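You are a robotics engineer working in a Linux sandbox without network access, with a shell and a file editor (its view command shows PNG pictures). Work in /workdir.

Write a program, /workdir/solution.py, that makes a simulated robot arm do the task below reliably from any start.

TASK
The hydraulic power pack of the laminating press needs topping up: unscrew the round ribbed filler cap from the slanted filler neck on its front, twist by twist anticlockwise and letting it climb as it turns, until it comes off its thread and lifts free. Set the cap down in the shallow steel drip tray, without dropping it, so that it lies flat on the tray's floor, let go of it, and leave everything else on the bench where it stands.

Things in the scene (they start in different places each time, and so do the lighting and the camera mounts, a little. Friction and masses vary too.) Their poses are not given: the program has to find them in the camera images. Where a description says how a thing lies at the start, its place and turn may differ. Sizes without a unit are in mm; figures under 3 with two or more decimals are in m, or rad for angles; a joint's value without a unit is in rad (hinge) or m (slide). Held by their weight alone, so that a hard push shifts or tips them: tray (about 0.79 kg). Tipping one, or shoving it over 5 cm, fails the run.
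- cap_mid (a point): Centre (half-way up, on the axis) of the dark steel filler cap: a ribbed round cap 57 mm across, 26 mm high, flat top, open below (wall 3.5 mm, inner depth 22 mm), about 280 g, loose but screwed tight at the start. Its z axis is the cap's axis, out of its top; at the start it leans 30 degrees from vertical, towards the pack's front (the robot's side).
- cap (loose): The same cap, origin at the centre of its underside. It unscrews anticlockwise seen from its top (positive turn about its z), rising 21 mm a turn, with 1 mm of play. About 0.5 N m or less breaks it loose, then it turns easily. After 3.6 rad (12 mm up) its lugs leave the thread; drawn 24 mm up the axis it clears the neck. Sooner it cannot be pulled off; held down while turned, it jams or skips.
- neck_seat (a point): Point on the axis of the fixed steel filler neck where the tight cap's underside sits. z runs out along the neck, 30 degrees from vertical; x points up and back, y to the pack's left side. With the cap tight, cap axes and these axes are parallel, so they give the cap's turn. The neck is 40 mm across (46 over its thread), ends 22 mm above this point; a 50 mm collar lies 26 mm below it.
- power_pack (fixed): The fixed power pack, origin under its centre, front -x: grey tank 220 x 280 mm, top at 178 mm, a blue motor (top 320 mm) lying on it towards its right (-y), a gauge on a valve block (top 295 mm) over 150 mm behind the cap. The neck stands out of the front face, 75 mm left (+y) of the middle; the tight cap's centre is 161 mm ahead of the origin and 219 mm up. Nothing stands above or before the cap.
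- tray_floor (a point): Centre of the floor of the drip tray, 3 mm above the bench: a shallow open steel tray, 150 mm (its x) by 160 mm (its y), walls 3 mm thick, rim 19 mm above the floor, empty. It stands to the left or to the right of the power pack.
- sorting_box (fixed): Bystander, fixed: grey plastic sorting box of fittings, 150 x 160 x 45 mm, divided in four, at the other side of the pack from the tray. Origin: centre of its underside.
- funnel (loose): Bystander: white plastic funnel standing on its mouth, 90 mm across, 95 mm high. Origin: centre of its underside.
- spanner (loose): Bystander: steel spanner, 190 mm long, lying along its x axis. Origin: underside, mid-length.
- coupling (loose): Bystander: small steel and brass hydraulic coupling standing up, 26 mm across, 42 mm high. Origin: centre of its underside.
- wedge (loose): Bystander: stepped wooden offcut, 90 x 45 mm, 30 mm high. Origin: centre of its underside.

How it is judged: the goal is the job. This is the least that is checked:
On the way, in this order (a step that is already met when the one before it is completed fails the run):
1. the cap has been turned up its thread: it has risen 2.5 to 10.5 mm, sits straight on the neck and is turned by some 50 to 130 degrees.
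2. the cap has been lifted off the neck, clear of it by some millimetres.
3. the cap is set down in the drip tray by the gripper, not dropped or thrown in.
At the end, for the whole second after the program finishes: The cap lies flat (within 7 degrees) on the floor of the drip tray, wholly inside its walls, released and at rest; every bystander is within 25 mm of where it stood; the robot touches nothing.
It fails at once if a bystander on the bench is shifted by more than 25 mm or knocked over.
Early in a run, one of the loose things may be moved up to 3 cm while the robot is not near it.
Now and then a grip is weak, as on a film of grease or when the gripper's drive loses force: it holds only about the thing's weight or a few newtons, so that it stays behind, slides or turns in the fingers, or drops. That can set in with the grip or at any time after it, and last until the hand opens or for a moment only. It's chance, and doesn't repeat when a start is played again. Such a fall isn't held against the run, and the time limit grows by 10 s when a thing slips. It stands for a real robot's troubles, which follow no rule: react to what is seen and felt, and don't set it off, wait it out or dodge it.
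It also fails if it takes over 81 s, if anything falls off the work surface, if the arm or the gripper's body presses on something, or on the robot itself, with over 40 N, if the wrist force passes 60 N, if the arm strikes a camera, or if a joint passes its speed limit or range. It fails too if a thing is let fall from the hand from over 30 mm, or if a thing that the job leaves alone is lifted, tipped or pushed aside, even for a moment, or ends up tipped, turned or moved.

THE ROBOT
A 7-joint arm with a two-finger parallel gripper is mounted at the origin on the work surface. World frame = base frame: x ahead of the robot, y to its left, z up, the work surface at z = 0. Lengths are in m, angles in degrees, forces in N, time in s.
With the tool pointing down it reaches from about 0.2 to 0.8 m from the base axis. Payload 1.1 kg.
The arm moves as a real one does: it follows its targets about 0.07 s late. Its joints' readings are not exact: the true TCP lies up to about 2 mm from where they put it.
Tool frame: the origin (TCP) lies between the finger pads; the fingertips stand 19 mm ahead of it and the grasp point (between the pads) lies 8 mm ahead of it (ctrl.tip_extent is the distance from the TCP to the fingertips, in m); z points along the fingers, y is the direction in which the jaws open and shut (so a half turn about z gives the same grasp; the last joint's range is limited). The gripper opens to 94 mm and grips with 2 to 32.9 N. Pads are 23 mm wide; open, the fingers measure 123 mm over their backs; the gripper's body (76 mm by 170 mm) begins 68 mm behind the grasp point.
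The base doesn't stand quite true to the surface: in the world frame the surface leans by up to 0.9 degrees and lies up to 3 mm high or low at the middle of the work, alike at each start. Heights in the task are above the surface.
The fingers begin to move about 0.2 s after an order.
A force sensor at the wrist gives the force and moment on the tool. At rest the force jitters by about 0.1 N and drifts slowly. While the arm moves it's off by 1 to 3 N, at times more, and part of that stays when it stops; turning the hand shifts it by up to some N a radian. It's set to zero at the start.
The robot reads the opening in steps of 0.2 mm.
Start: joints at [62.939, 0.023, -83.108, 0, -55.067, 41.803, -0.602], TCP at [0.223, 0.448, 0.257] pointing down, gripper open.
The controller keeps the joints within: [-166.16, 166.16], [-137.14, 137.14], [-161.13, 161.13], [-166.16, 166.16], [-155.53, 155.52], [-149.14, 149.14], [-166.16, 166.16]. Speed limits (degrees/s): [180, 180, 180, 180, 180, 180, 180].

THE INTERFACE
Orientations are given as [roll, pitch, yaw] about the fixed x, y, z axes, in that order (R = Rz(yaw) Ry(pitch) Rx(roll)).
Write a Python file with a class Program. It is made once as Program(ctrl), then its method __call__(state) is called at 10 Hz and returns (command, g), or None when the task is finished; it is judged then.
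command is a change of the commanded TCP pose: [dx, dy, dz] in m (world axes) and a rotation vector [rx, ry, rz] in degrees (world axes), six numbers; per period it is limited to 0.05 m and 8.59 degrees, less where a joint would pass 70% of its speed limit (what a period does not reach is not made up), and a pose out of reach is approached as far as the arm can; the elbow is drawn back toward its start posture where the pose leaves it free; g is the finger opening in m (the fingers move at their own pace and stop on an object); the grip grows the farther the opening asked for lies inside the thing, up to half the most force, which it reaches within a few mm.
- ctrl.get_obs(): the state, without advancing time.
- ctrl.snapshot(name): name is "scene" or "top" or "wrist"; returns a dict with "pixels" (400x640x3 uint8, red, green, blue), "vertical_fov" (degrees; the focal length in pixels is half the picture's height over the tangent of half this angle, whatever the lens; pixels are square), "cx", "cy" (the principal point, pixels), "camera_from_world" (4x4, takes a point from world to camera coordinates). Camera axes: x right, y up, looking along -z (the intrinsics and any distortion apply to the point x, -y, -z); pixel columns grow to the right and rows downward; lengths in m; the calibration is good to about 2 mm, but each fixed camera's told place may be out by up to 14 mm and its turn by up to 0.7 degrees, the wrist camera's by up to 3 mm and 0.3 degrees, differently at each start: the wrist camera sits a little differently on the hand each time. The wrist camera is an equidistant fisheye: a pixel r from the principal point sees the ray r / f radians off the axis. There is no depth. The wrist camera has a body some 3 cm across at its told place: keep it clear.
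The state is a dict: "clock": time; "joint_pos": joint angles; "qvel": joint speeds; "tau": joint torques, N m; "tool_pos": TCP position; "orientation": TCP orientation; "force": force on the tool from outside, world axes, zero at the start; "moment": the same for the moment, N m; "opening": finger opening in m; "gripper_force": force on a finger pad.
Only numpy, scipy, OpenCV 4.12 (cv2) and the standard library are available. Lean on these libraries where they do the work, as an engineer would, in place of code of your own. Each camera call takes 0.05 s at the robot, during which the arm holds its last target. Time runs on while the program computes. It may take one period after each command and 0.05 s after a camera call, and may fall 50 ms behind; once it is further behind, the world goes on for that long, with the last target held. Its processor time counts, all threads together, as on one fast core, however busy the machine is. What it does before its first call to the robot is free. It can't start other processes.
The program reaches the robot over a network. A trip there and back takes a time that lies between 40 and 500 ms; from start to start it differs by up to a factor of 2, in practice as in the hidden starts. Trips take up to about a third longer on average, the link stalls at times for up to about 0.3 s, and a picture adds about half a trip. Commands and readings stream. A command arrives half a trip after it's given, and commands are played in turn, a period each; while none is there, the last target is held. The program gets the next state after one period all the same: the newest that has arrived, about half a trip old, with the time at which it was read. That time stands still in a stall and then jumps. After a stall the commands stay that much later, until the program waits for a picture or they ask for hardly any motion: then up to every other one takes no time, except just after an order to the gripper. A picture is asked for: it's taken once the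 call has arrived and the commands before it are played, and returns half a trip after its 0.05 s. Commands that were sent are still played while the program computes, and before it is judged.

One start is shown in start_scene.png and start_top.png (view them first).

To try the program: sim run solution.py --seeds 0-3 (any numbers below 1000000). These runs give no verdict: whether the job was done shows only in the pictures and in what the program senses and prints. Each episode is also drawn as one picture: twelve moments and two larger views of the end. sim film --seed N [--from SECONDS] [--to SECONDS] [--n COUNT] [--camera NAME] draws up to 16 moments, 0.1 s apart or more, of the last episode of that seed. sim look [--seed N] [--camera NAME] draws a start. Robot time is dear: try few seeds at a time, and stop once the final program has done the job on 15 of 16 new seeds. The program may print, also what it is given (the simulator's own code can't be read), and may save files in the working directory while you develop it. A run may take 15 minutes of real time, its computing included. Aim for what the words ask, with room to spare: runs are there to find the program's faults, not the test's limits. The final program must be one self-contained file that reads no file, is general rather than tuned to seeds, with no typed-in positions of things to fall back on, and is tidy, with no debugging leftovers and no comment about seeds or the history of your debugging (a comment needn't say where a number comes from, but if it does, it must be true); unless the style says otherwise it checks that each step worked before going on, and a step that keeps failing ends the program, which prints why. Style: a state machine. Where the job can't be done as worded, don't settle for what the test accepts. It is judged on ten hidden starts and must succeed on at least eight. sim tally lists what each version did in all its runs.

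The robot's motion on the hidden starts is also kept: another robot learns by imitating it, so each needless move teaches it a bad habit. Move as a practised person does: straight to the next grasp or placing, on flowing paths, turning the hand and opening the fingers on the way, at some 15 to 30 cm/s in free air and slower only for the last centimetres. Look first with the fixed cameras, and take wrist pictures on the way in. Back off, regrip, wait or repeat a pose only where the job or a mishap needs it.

View /workdir/start_scene.png

View /workdir/start_top.png

```bash
cd /workdir; ls -la; sim --help; sim run --help; sim look --help; sim film --help; nproc; python3 -V
```

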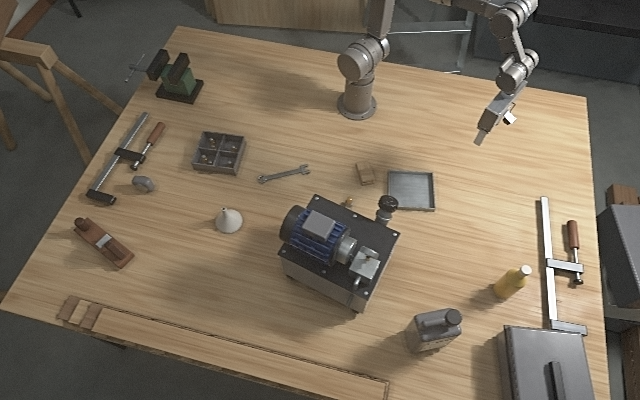

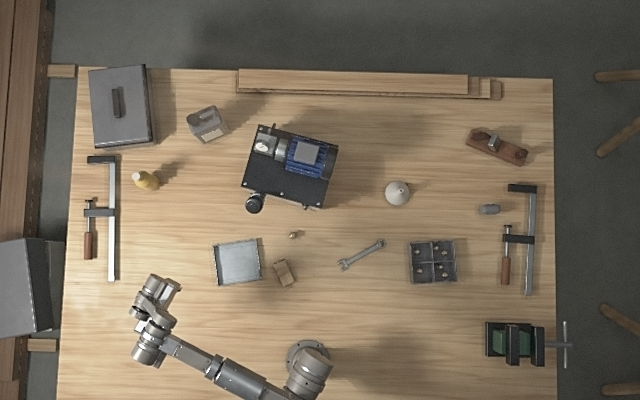

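```text
total 728
drwxr-xr-x  3 agent agent   4096 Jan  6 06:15 .
drwxr-xr-x 23 root  root    4096 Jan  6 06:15 ..
drwxr-xr-x  2 agent agent   4096 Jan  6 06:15 pics
-rw-r--r--  1 agent agent 379204 Jan  1  1970 start_scene.png
-rw-r--r--  1 agent agent 350678 Jan  1  1970 start_top.png
usage: sim [-h] {run,look,film,tally} ...

positional arguments:
  {run,look,film,tally}

options:
  -h, --help            show this help message and exit
usage: sim run [-h] [--seeds SEEDS] [--film] program

positional arguments:
  program

options:
  -h, --help     show this help message and exit
  --seeds SEEDS
  --film
usage: sim look [-h] [--seed SEED] [--camera CAMERA]

options:
  -h, --help       show this help message and exit
  --seed SEED
  --camera CAMERA
usage: sim film [-h] [--seed SEED] [--from START] [--to STOP] [--n N]
                [--camera CAMERA]

options:
  -h, --help       show this help message and exit
  --seed SEED
  --from START
  --to STOP
  --n N
  --camera CAMERA
4
Python 3.13.15
```

```bash
cd /workdir; for s in 1 2 3; do sim look --seed $s --camera top; done; sim look --seed 1 --camera wrist; ls pics
cat > probe.py <<'E'
import numpy as np, pickle, time
class Program:
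    def __init__(s, ctrl):
        s.c=ctrl; s.n=0
        print([a for a in dir(ctrl) if not a.startswith('_')], ctrl.tip_extent)
    def __call__(s, st):
        print(st)
        d={k:s.c.snapshot(k) for k in ('top','scene','wrist')}
        d['st']=st
        for k in ('top','scene','wrist'): print(k,{a:b for a,b in d[k].items() if a!='pixels'})
        print(s.c.get_obs()['clock'])
        pickle.dump(d,open('data/p_%d.pkl'%(time.time()*1000),'wb'))
        return None
E
mkdir -p data; sim run probe.py --seeds 0-1; ls data pics
```

```text
picture: /workdir/pics/look_1.png
picture: /workdir/pics/look_2.png
picture: /workdir/pics/look_3.png
picture: /workdir/pics/look_4.png
look_1.png
look_2.png
look_3.png
look_4.png
seed 0: ran (1.79 s)
  peaks (forces smoothed over 0.04 s; joint_speed as a share of its limit): {'wrist_N': 0.03, 'joint_speed': 0.0}
  printed:
    ['PlanningError', 'get_obs', 'snapshot', 'tip_extent'] 0.019
    {'clock': 0.0, 'joint_pos': array([ 6.29391282e+01,  5.57815545e-02, -8.31653185e+01,  5.74622637e-03,
           -5.50797011e+01,  4.18012860e+01, -6.00321591e-01]), 'qvel': array([-0.11623623, -0.06362644, -0.06718542,  0.00633762, -0.02111543,
            0.15123697,  0.05669531]), 'tau': array([-1.64538839e-01, -2.03903124e+01,  1.58002609e+01, -4.64309166e-01,
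            1.34819411e+00, -9.16770351e-04,  8.03734640e-03]), 'tool_pos': array([0.22255412, 0.44728758, 0.25668419]), 'orientation': array([ 1.79993225e+02, -1.02021689e-01, -1.16459861e+02]), 'force': array([0., 0., 0.]), 'moment': array([-0.00253442, -0.00163936, -0.00381217]), 'gripper_force': 0.0, 'opening': 0.09405}
    top {'vertical_fov': 41.438358067249226, 'cx': 310.23313986349854, 'cy': 204.24617533427062, 'camera_from_world': array([[-0.01306394, -0.99989927, -0.0055491 , -0.01443816],
           [ 0.99742404, -0.01342265,  0.07046362, -0.55974184],
           [-0.07053101, -0.00461428,  0.99749892, -1.88428726],
           [ 0.        ,  0.        ,  0.        ,  1.        ]])}
    scene {'vertical_fov': 50.2400048460995, 'cx': 320.04765667259164, 'cy': 194.47422909922307, 'camera_from_world': array([[-0.25480882,  0.96679218,  0.01963006,  0.13513059],
           [-0.83810455, -0.23092657,  0.49422028,  0.3709635 ],
           [ 0.4823414 ,  0.10947964,  0.86911505, -1.74360009],
           [ 0.        ,  0.        ,  0.        ,  1.        ]])}
    wrist {'vertical_fov': 65.70646984690485, 'cx': 321.7504273569028, 'cy': 200.04054258739984, 'camera_from_world': array([[ 8.94858717e-01, -4.46349466e-01, -1.77412915e-04,
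             6.54922987e-03],
           [ 4.26140026e-01,  8.54460161e-01, -2.97157385e-01,
            -4.38700175e-01],
           [ 1.32787632e-01,  2.65838273e-01,  9.54828496e-01,
            -5.43868974e-01],
           [ 0.00000000e+00,  0.00000000e+00,  0.00000000e+00,
             1.00000000e+00]])}
    0.4583
seed 1: ran (1.75 s)
  peaks (forces smoothed over 0.04 s; joint_speed as a share of its limit): {'wrist_N': 0.03, 'joint_speed': 0.0}
  printed:
    ['PlanningError', 'get_obs', 'snapshot', 'tip_extent'] 0.019
    {'clock': 0.0, 'joint_pos': array([ 6.29399710e+01,  5.65539135e-02, -8.31664938e+01,  4.90733961e-03,
           -5.50794630e+01,  4.18035152e+01, -6.01987389e-01]), 'qvel': array([-0.09725316, -0.01541622,  0.18048568,  0.11864057, -0.00482022,
            0.05269998,  0.09388662]), 'tau': array([-1.63373614e-01, -2.03816420e+01,  1.58044290e+01, -4.53988046e-01,
            1.35591758e+00,  2.41326373e-03,  7.90159153e-03]), 'tool_pos': array([0.22254525, 0.44727421, 0.25666765]), 'orientation': array([ 1.79994013e+02, -1.05968817e-01, -1.16457453e+02]), 'force': array([0., 0., 0.]), 'moment': array([ 0.00376188, -0.00860702,  0.00254647]), 'gripper_force': 0.0, 'opening': 0.09405}
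    top {'vertical_fov': 41.438358067249226, 'cx': 310.23313986349854, 'cy': 204.24617533427062, 'camera_from_world': array([[-0.01996028, -0.99969001, -0.01488201,  0.01959177],
           [ 0.99681723, -0.02104758,  0.07689219, -0.54573496],
           [-0.07718158, -0.01329985,  0.99692834, -1.89752468],
           [ 0.        ,  0.        ,  0.        ,  1.        ]])}
    scene {'vertical_fov': 50.2400048460995, 'cx': 320.04765667259164, 'cy': 194.47422909922307, 'camera_from_world': array([[-0.21504129,  0.97647068,  0.01619425,  0.11148706],
           [-0.84600279, -0.19454212,  0.49641983,  0.39633733],
           [ 0.48788987,  0.09305038,  0.86793151, -1.70722918],
           [ 0.        ,  0.        ,  0.        ,  1.        ]])}
    wrist {'vertical_fov': 65.70646984690485, 'cx': 321.7504273569028, 'cy': 200.04054258739984, 'camera_from_world': array([[ 8.94858824e-01, -4.46349251e-01, -1.77493747e-04,
             6.55281733e-03],
           [ 4.26139771e-01,  8.54460217e-01, -2.97157588e-01,
            -4.38699677e-01],
           [ 1.32787728e-01,  2.65838453e-01,  9.54828433e-01,
            -5.43871978e-01],
           [ 0.00000000e+00,  0.00000000e+00,  0.00000000e+00,
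             1.00000000e+00]])}
    0.425
2 run
data:
p_1799216184219.pkl
p_1799216185428.pkl

pics:
look_1.png
look_2.png
look_3.png
look_4.png
```

```bash
cd /workdir; for s in 4 5 6 7 8; do sim look --seed $s --camera top; done; python3 -c "
import cv2,numpy as np
ims=[cv2.imread('pics/look_%d.png'%i) for i in (1,2,3,5,6,7,8,9,4)]
print([i.shape for i in ims])
ims=[cv2.resize(i,(640,400)) for i in ims]
cv2.imwrite('m.png',np.vstack([np.hstack(ims[i:i+3]) for i in (0,3,6)]))"
```

View /workdir/m.png

```text
picture: /workdir/pics/look_5.png
picture: /workdir/pics/look_6.png
picture: /workdir/pics/look_7.png
picture: /workdir/pics/look_8.png
picture: /workdir/pics/look_9.png
[(400, 640, 3), (400, 640, 3), (400, 640, 3), (400, 640, 3), (400, 640, 3), (400, 640, 3), (400, 640, 3), (400, 640, 3), (400, 640, 3)]
```

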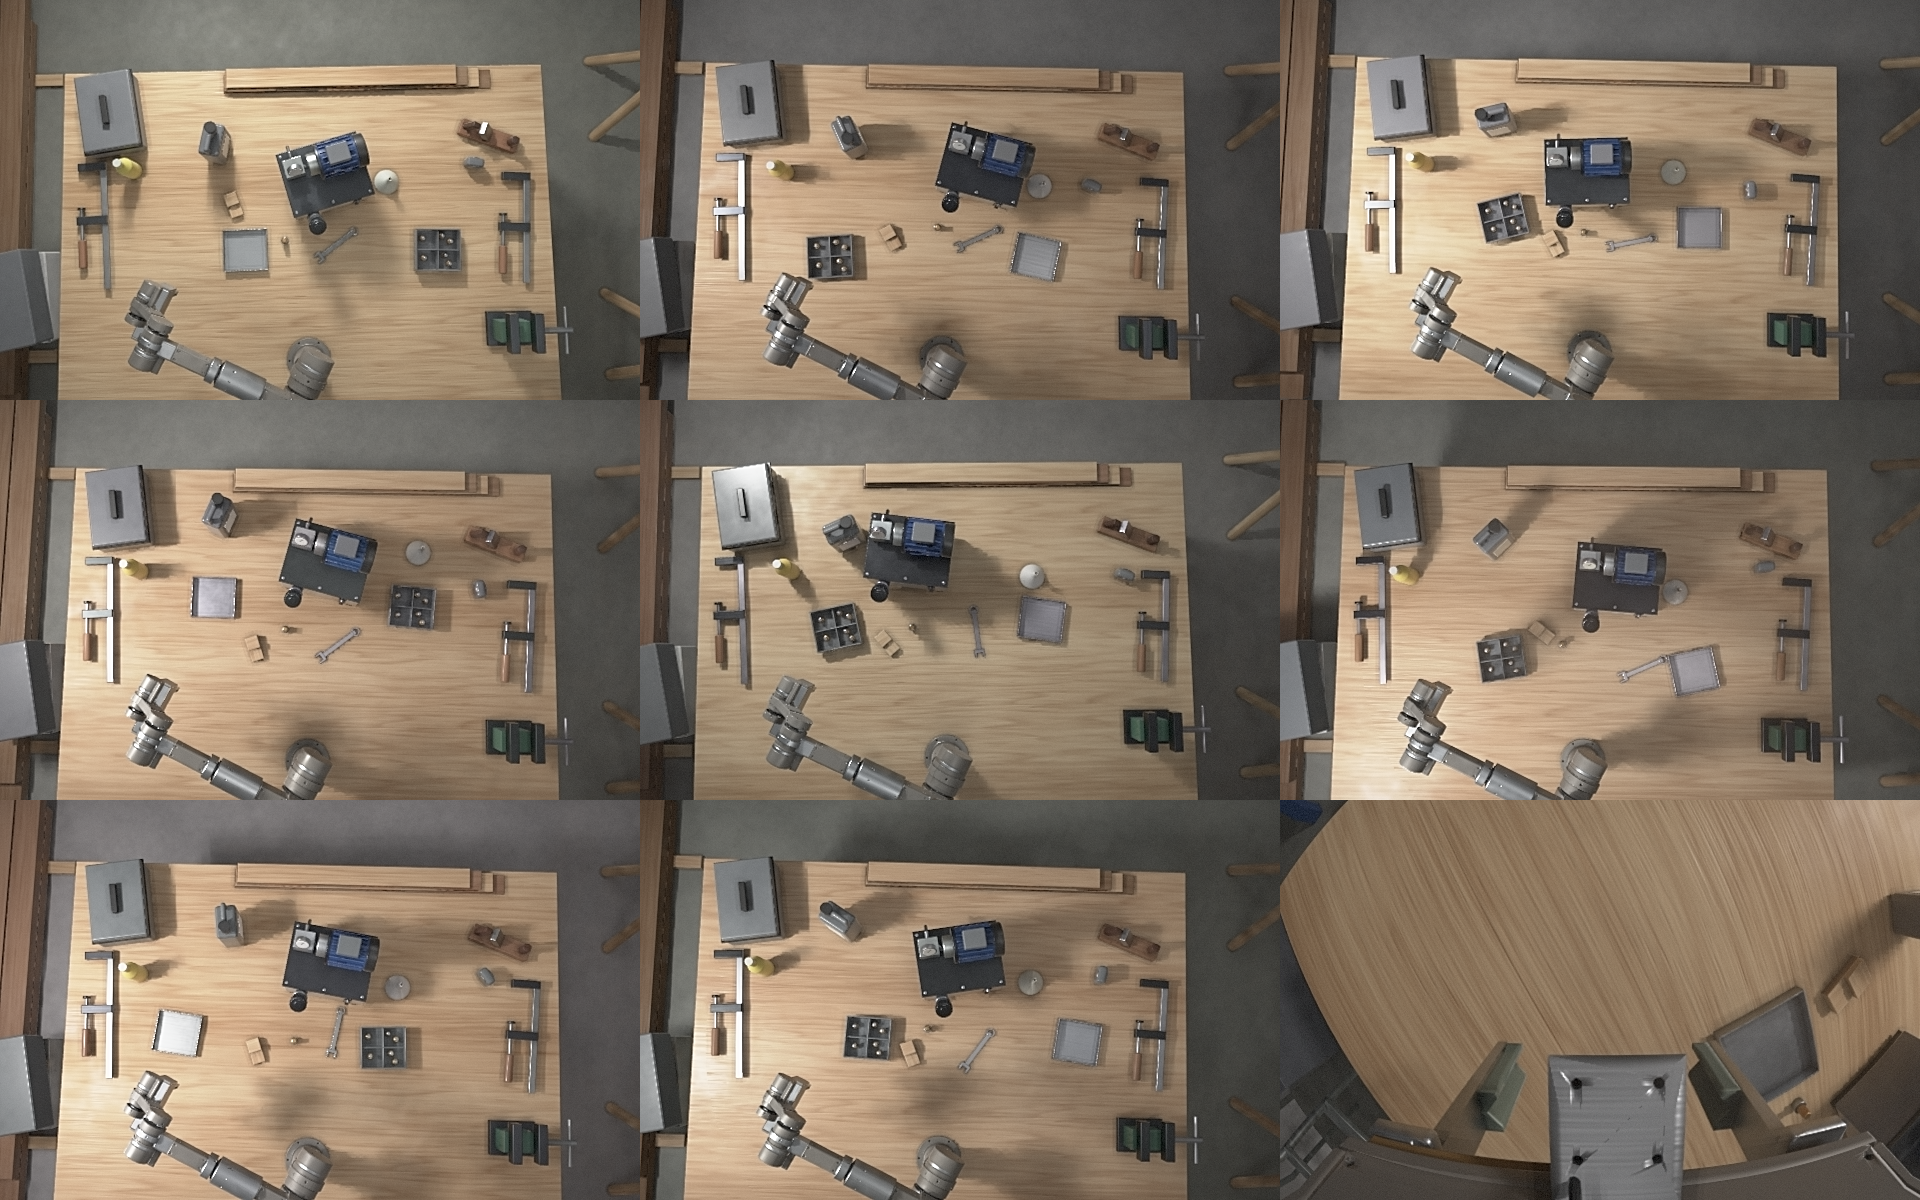

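```bash
cd /workdir; cat > t.py <<'E'
import cv2,numpy as np,pickle,glob
from scipy.spatial.transform import Rotation as R
np.set_printoptions(precision=4,suppress=True)
fs=sorted(glob.glob('data/p_*'))
rows=[]
for f in fs:
    d=pickle.load(open(f,'rb')); st=d['st']
    T=np.eye(4);T[:3,:3]=R.from_euler('xyz',st['orientation'],degrees=True).as_matrix();T[:3,3]=st['tool_pos']
    print(T); print(np.linalg.inv(T)@np.linalg.inv(d['wrist']['camera_from_world']))
    for k in('top','scene'):print(np.linalg.inv(d[k]['camera_from_world'])[:3,3])
    rows.append(np.hstack([cv2.resize(d['top']['pixels'][100:300,190:400],None,fx=4,fy=4,interpolation=cv2.INTER_CUBIC),cv2.resize(d['scene']['pixels'][140:340,240:460],None,fx=4,fy=4,interpolation=cv2.INTER_CUBIC)]))
cv2.imwrite('m.png',np.vstack(rows)[:,:,::-1])
cv2.imwrite('m2.png',cv2.resize(d['wrist']['pixels'][:,:,::-1],None,fx=2,fy=2,interpolation=cv2.INTER_CUBIC))
E
python3 t.py
```

View /workdir/m.png

View /workdir/m2.png

```text
[[-0.4455 -0.8953 -0.0009  0.2225]
 [-0.8953  0.4455 -0.0016  0.4473]
 [ 0.0018  0.0001 -1.      0.2567]
 [ 0.      0.      0.      1.    ]]
[[ 0.0009 -0.9554 -0.2954 -0.0807]
 [-1.     -0.0008 -0.0003  0.0059]
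 [ 0.0001  0.2954 -0.9554 -0.1324]
 [ 0.      0.      0.      1.    ]]
[ 0.3979 -0.0171  1.934 ]
[1.1922 0.1271 1.2832]
[[-0.4456 -0.8952 -0.0009  0.2226]
 [-0.8952  0.4456 -0.0015  0.4473]
 [ 0.0018  0.0001 -1.      0.2567]
 [ 0.      0.      0.      1.    ]]
[[ 0.0009 -0.9554 -0.2955 -0.0807]
 [-1.     -0.0008 -0.0003  0.0059]
 [ 0.0001  0.2955 -0.9554 -0.1324]
 [ 0.      0.      0.      1.    ]]
[ 0.4252 -0.0306  1.9189]
[1.1863 0.1459 1.3294]
```

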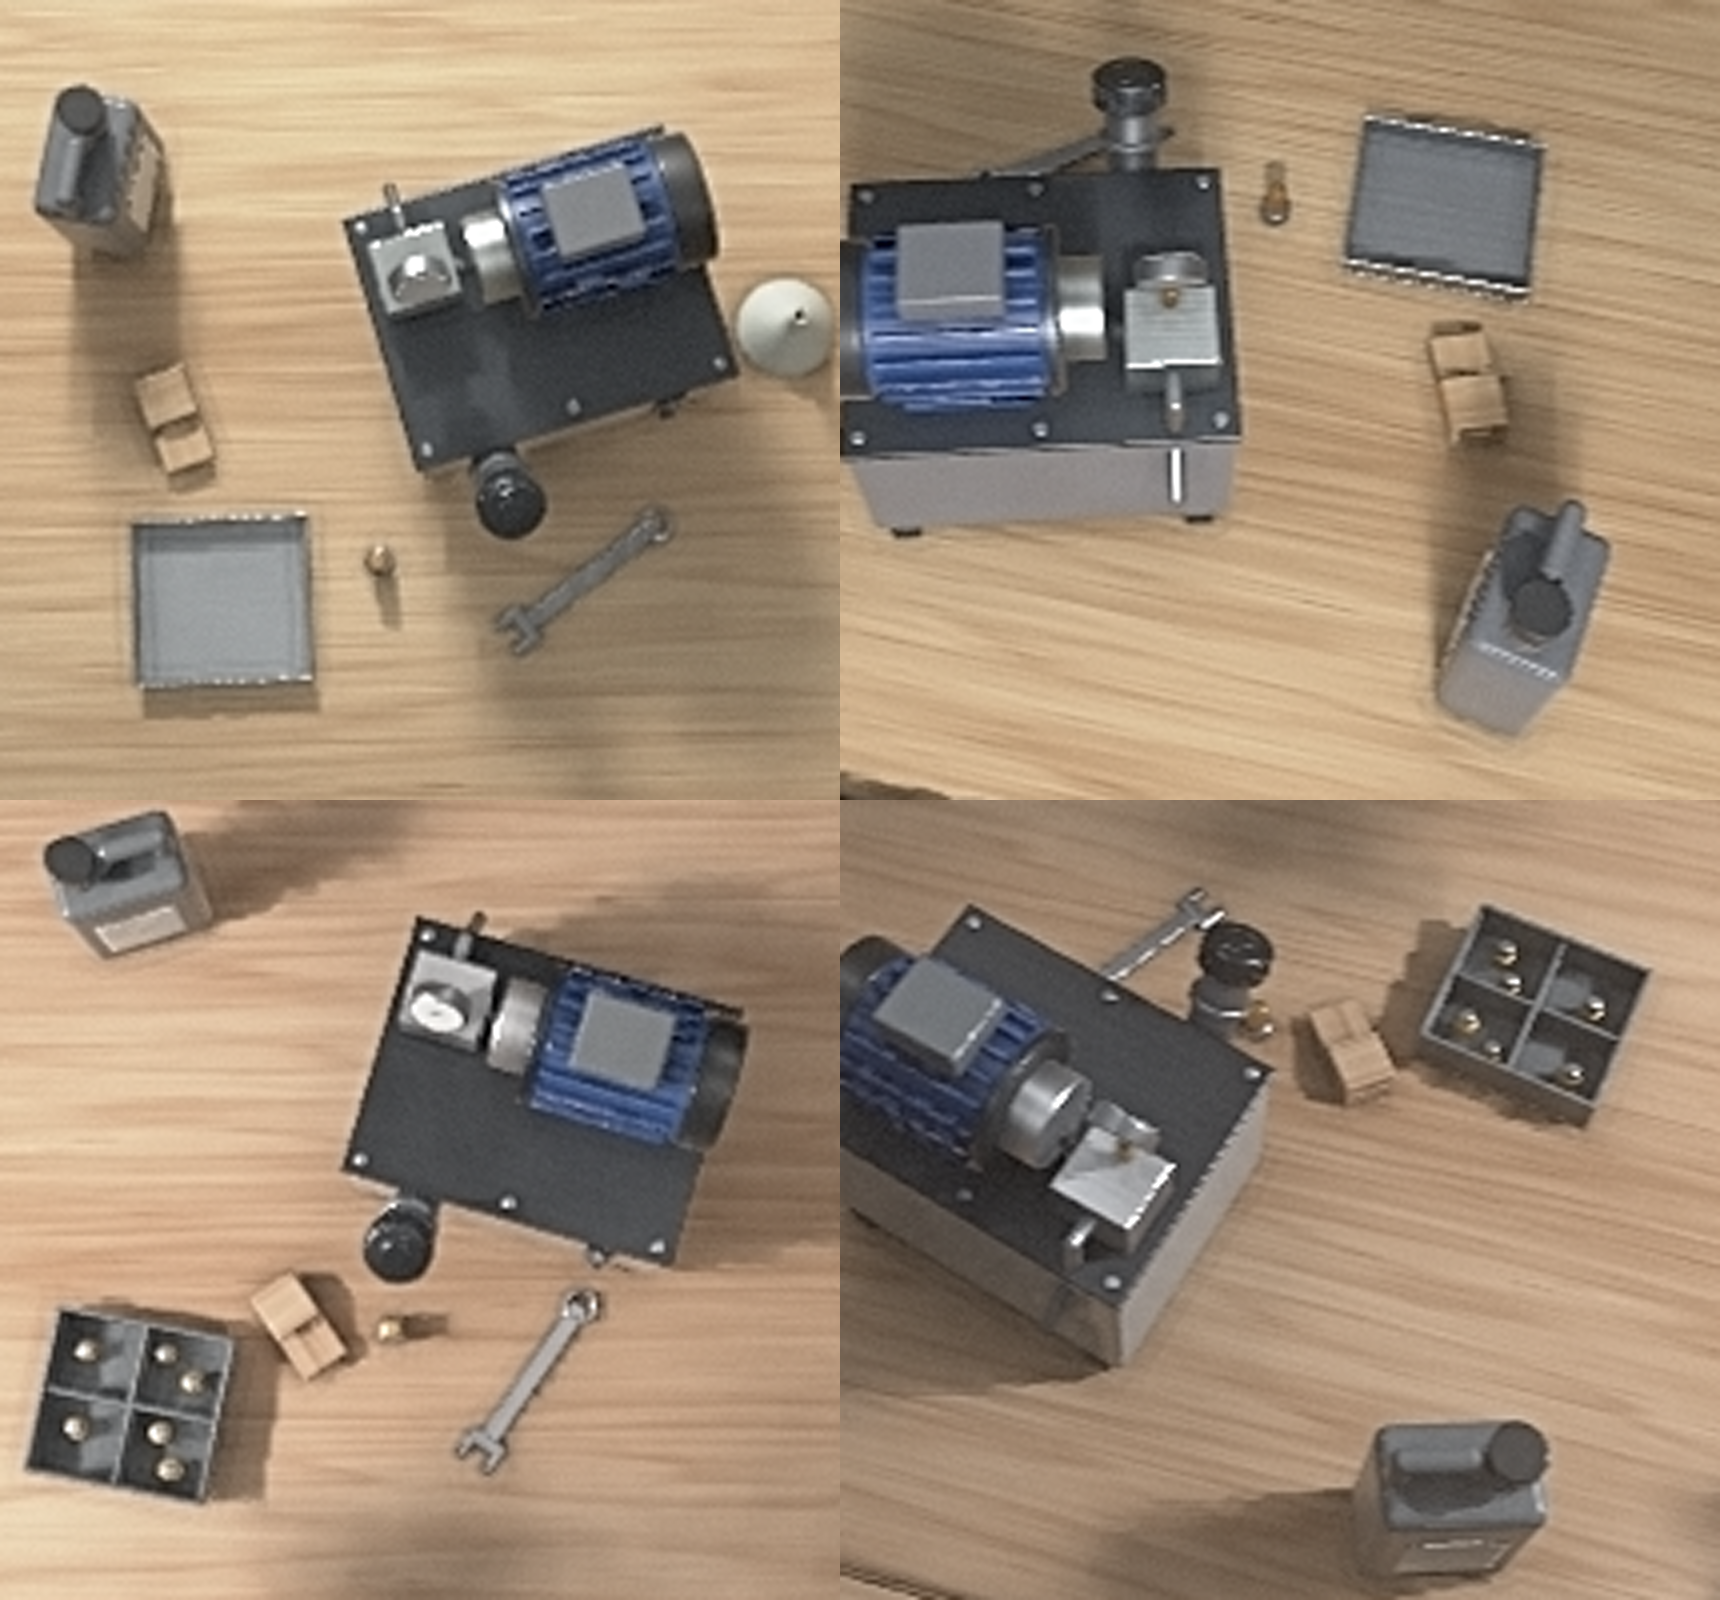

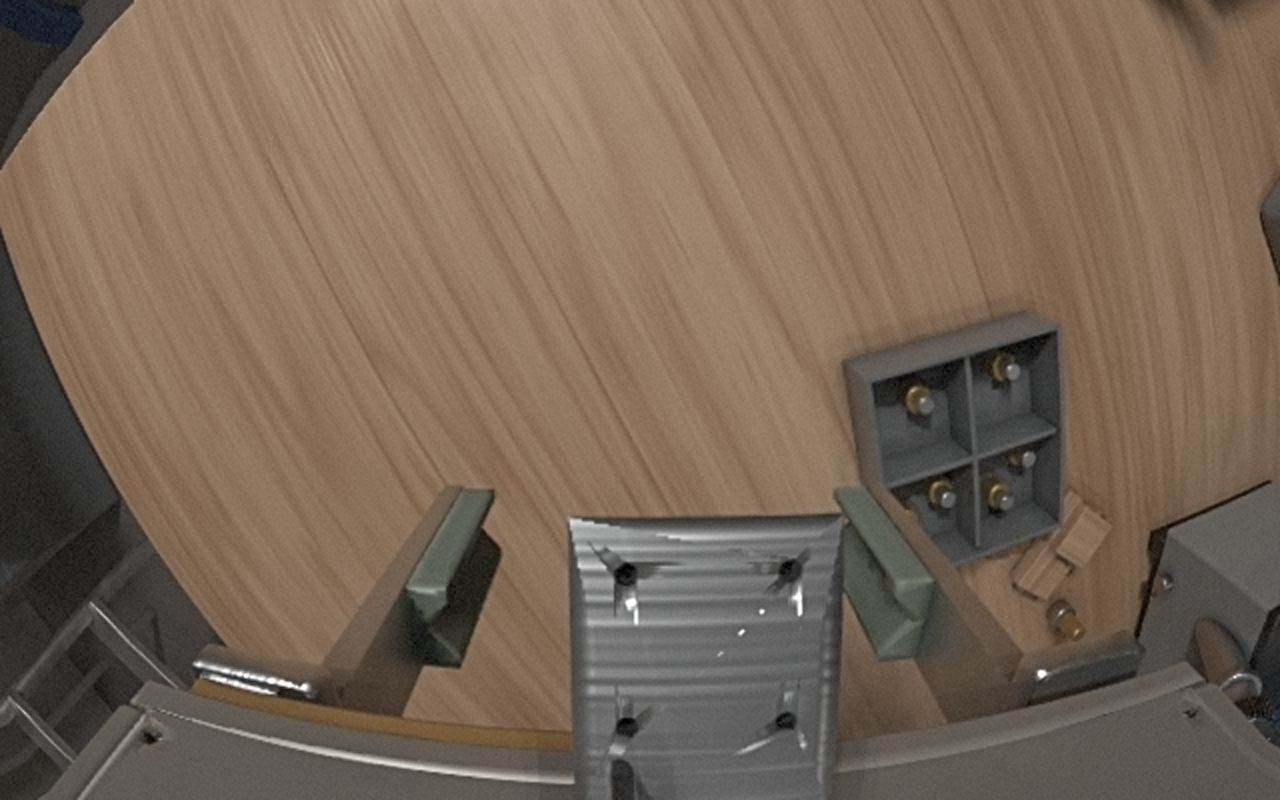

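```bash
cd /workdir; mkdir -p looks; for s in $(seq 0 39); do p=$(sim look --seed $s --camera top | awk '{print $2}'); mv $p looks/top_$s.png; done; rm pics/*
cat > vis.py <<'E'
import cv2, numpy as np
from scipy.spatial.transform import Rotation as Rot
UP=np.array([0,0,1.])
class View:
    def __init__(self, shot, fisheye=False):
        self.rgb = shot["pixels"]
        self.fisheye = fisheye
        self.f = self.rgb.shape[0] / 2 / (np.radians(shot["vertical_fov"]) / 2 if fisheye else np.tan(np.radians(shot["vertical_fov"]) / 2))
        self.centre = np.array([shot["cx"], shot["cy"]])
        pose = np.linalg.inv(shot["camera_from_world"])
        self.axes = pose[:3, :3] * [1, -1, -1]
        self.eye = pose[:3, 3]
    def project(self, points):
        p = (np.asarray(points) - self.eye) @ self.axes
        if self.fisheye:
            r = np.maximum(np.hypot(p[..., 0], p[..., 1]), 1e-9)
            scale = np.arctan2(r, p[..., 2]) / r
        else:
            scale = 1 / p[..., 2]
        return self.centre + self.f * p[..., :2] * scale[..., None]
    def sample(self, image, points):
        uv = self.project(points).astype(np.float32)
        return cv2.remap(image, uv[..., 0], uv[..., 1], cv2.INTER_LINEAR, borderMode=cv2.BORDER_REPLICATE)
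E
cat > t.py <<'E'
from vis import *
import pickle,glob
d=pickle.load(open(sorted(glob.glob('data/p_*'))[0],'rb'))['top']
out=[]
for s in range(40):
    im=cv2.imread(f'looks/top_{s}.png')[:,:,::-1].astype(np.float32)
    im=cv2.GaussianBlur(im,(0,0),0.8)
    w=(im[...,0]-im[...,2])/(im.sum(2)+10)
    m=np.median(w[100:320,150:500])
    o=np.clip(w/m*160+40,0,255).astype(np.uint8)[90:310,130:510]
    out.append(o); print(s,round(m,3),end='; ')
cv2.imwrite('m.png',np.vstack([np.hstack(out[i:i+5]) for i in range(0,40,5)]))
E
python3 t.py
```

View /workdir/m.png

```text
0 0.119; 1 0.118; 2 0.12; 3 0.114; 4 0.119; 5 0.105; 6 0.111; 7 0.122; 8 0.117; 9 0.125; 10 0.123; 11 0.128; 12 0.114; 13 0.114; 14 0.107; 15 0.11; 16 0.118; 17 0.108; 18 0.107; 19 0.119; 20 0.115; 21 0.113; 22 0.105; 23 0.113; 24 0.115; 25 0.113; 26 0.116; 27 0.117; 28 0.107; 29 0.109; 30 0.119; 31 0.116; 32 0.106; 33 0.118; 34 0.118; 35 0.101; 36 0.109; 37 0.11; 38 0.113; 39 0.11;
```

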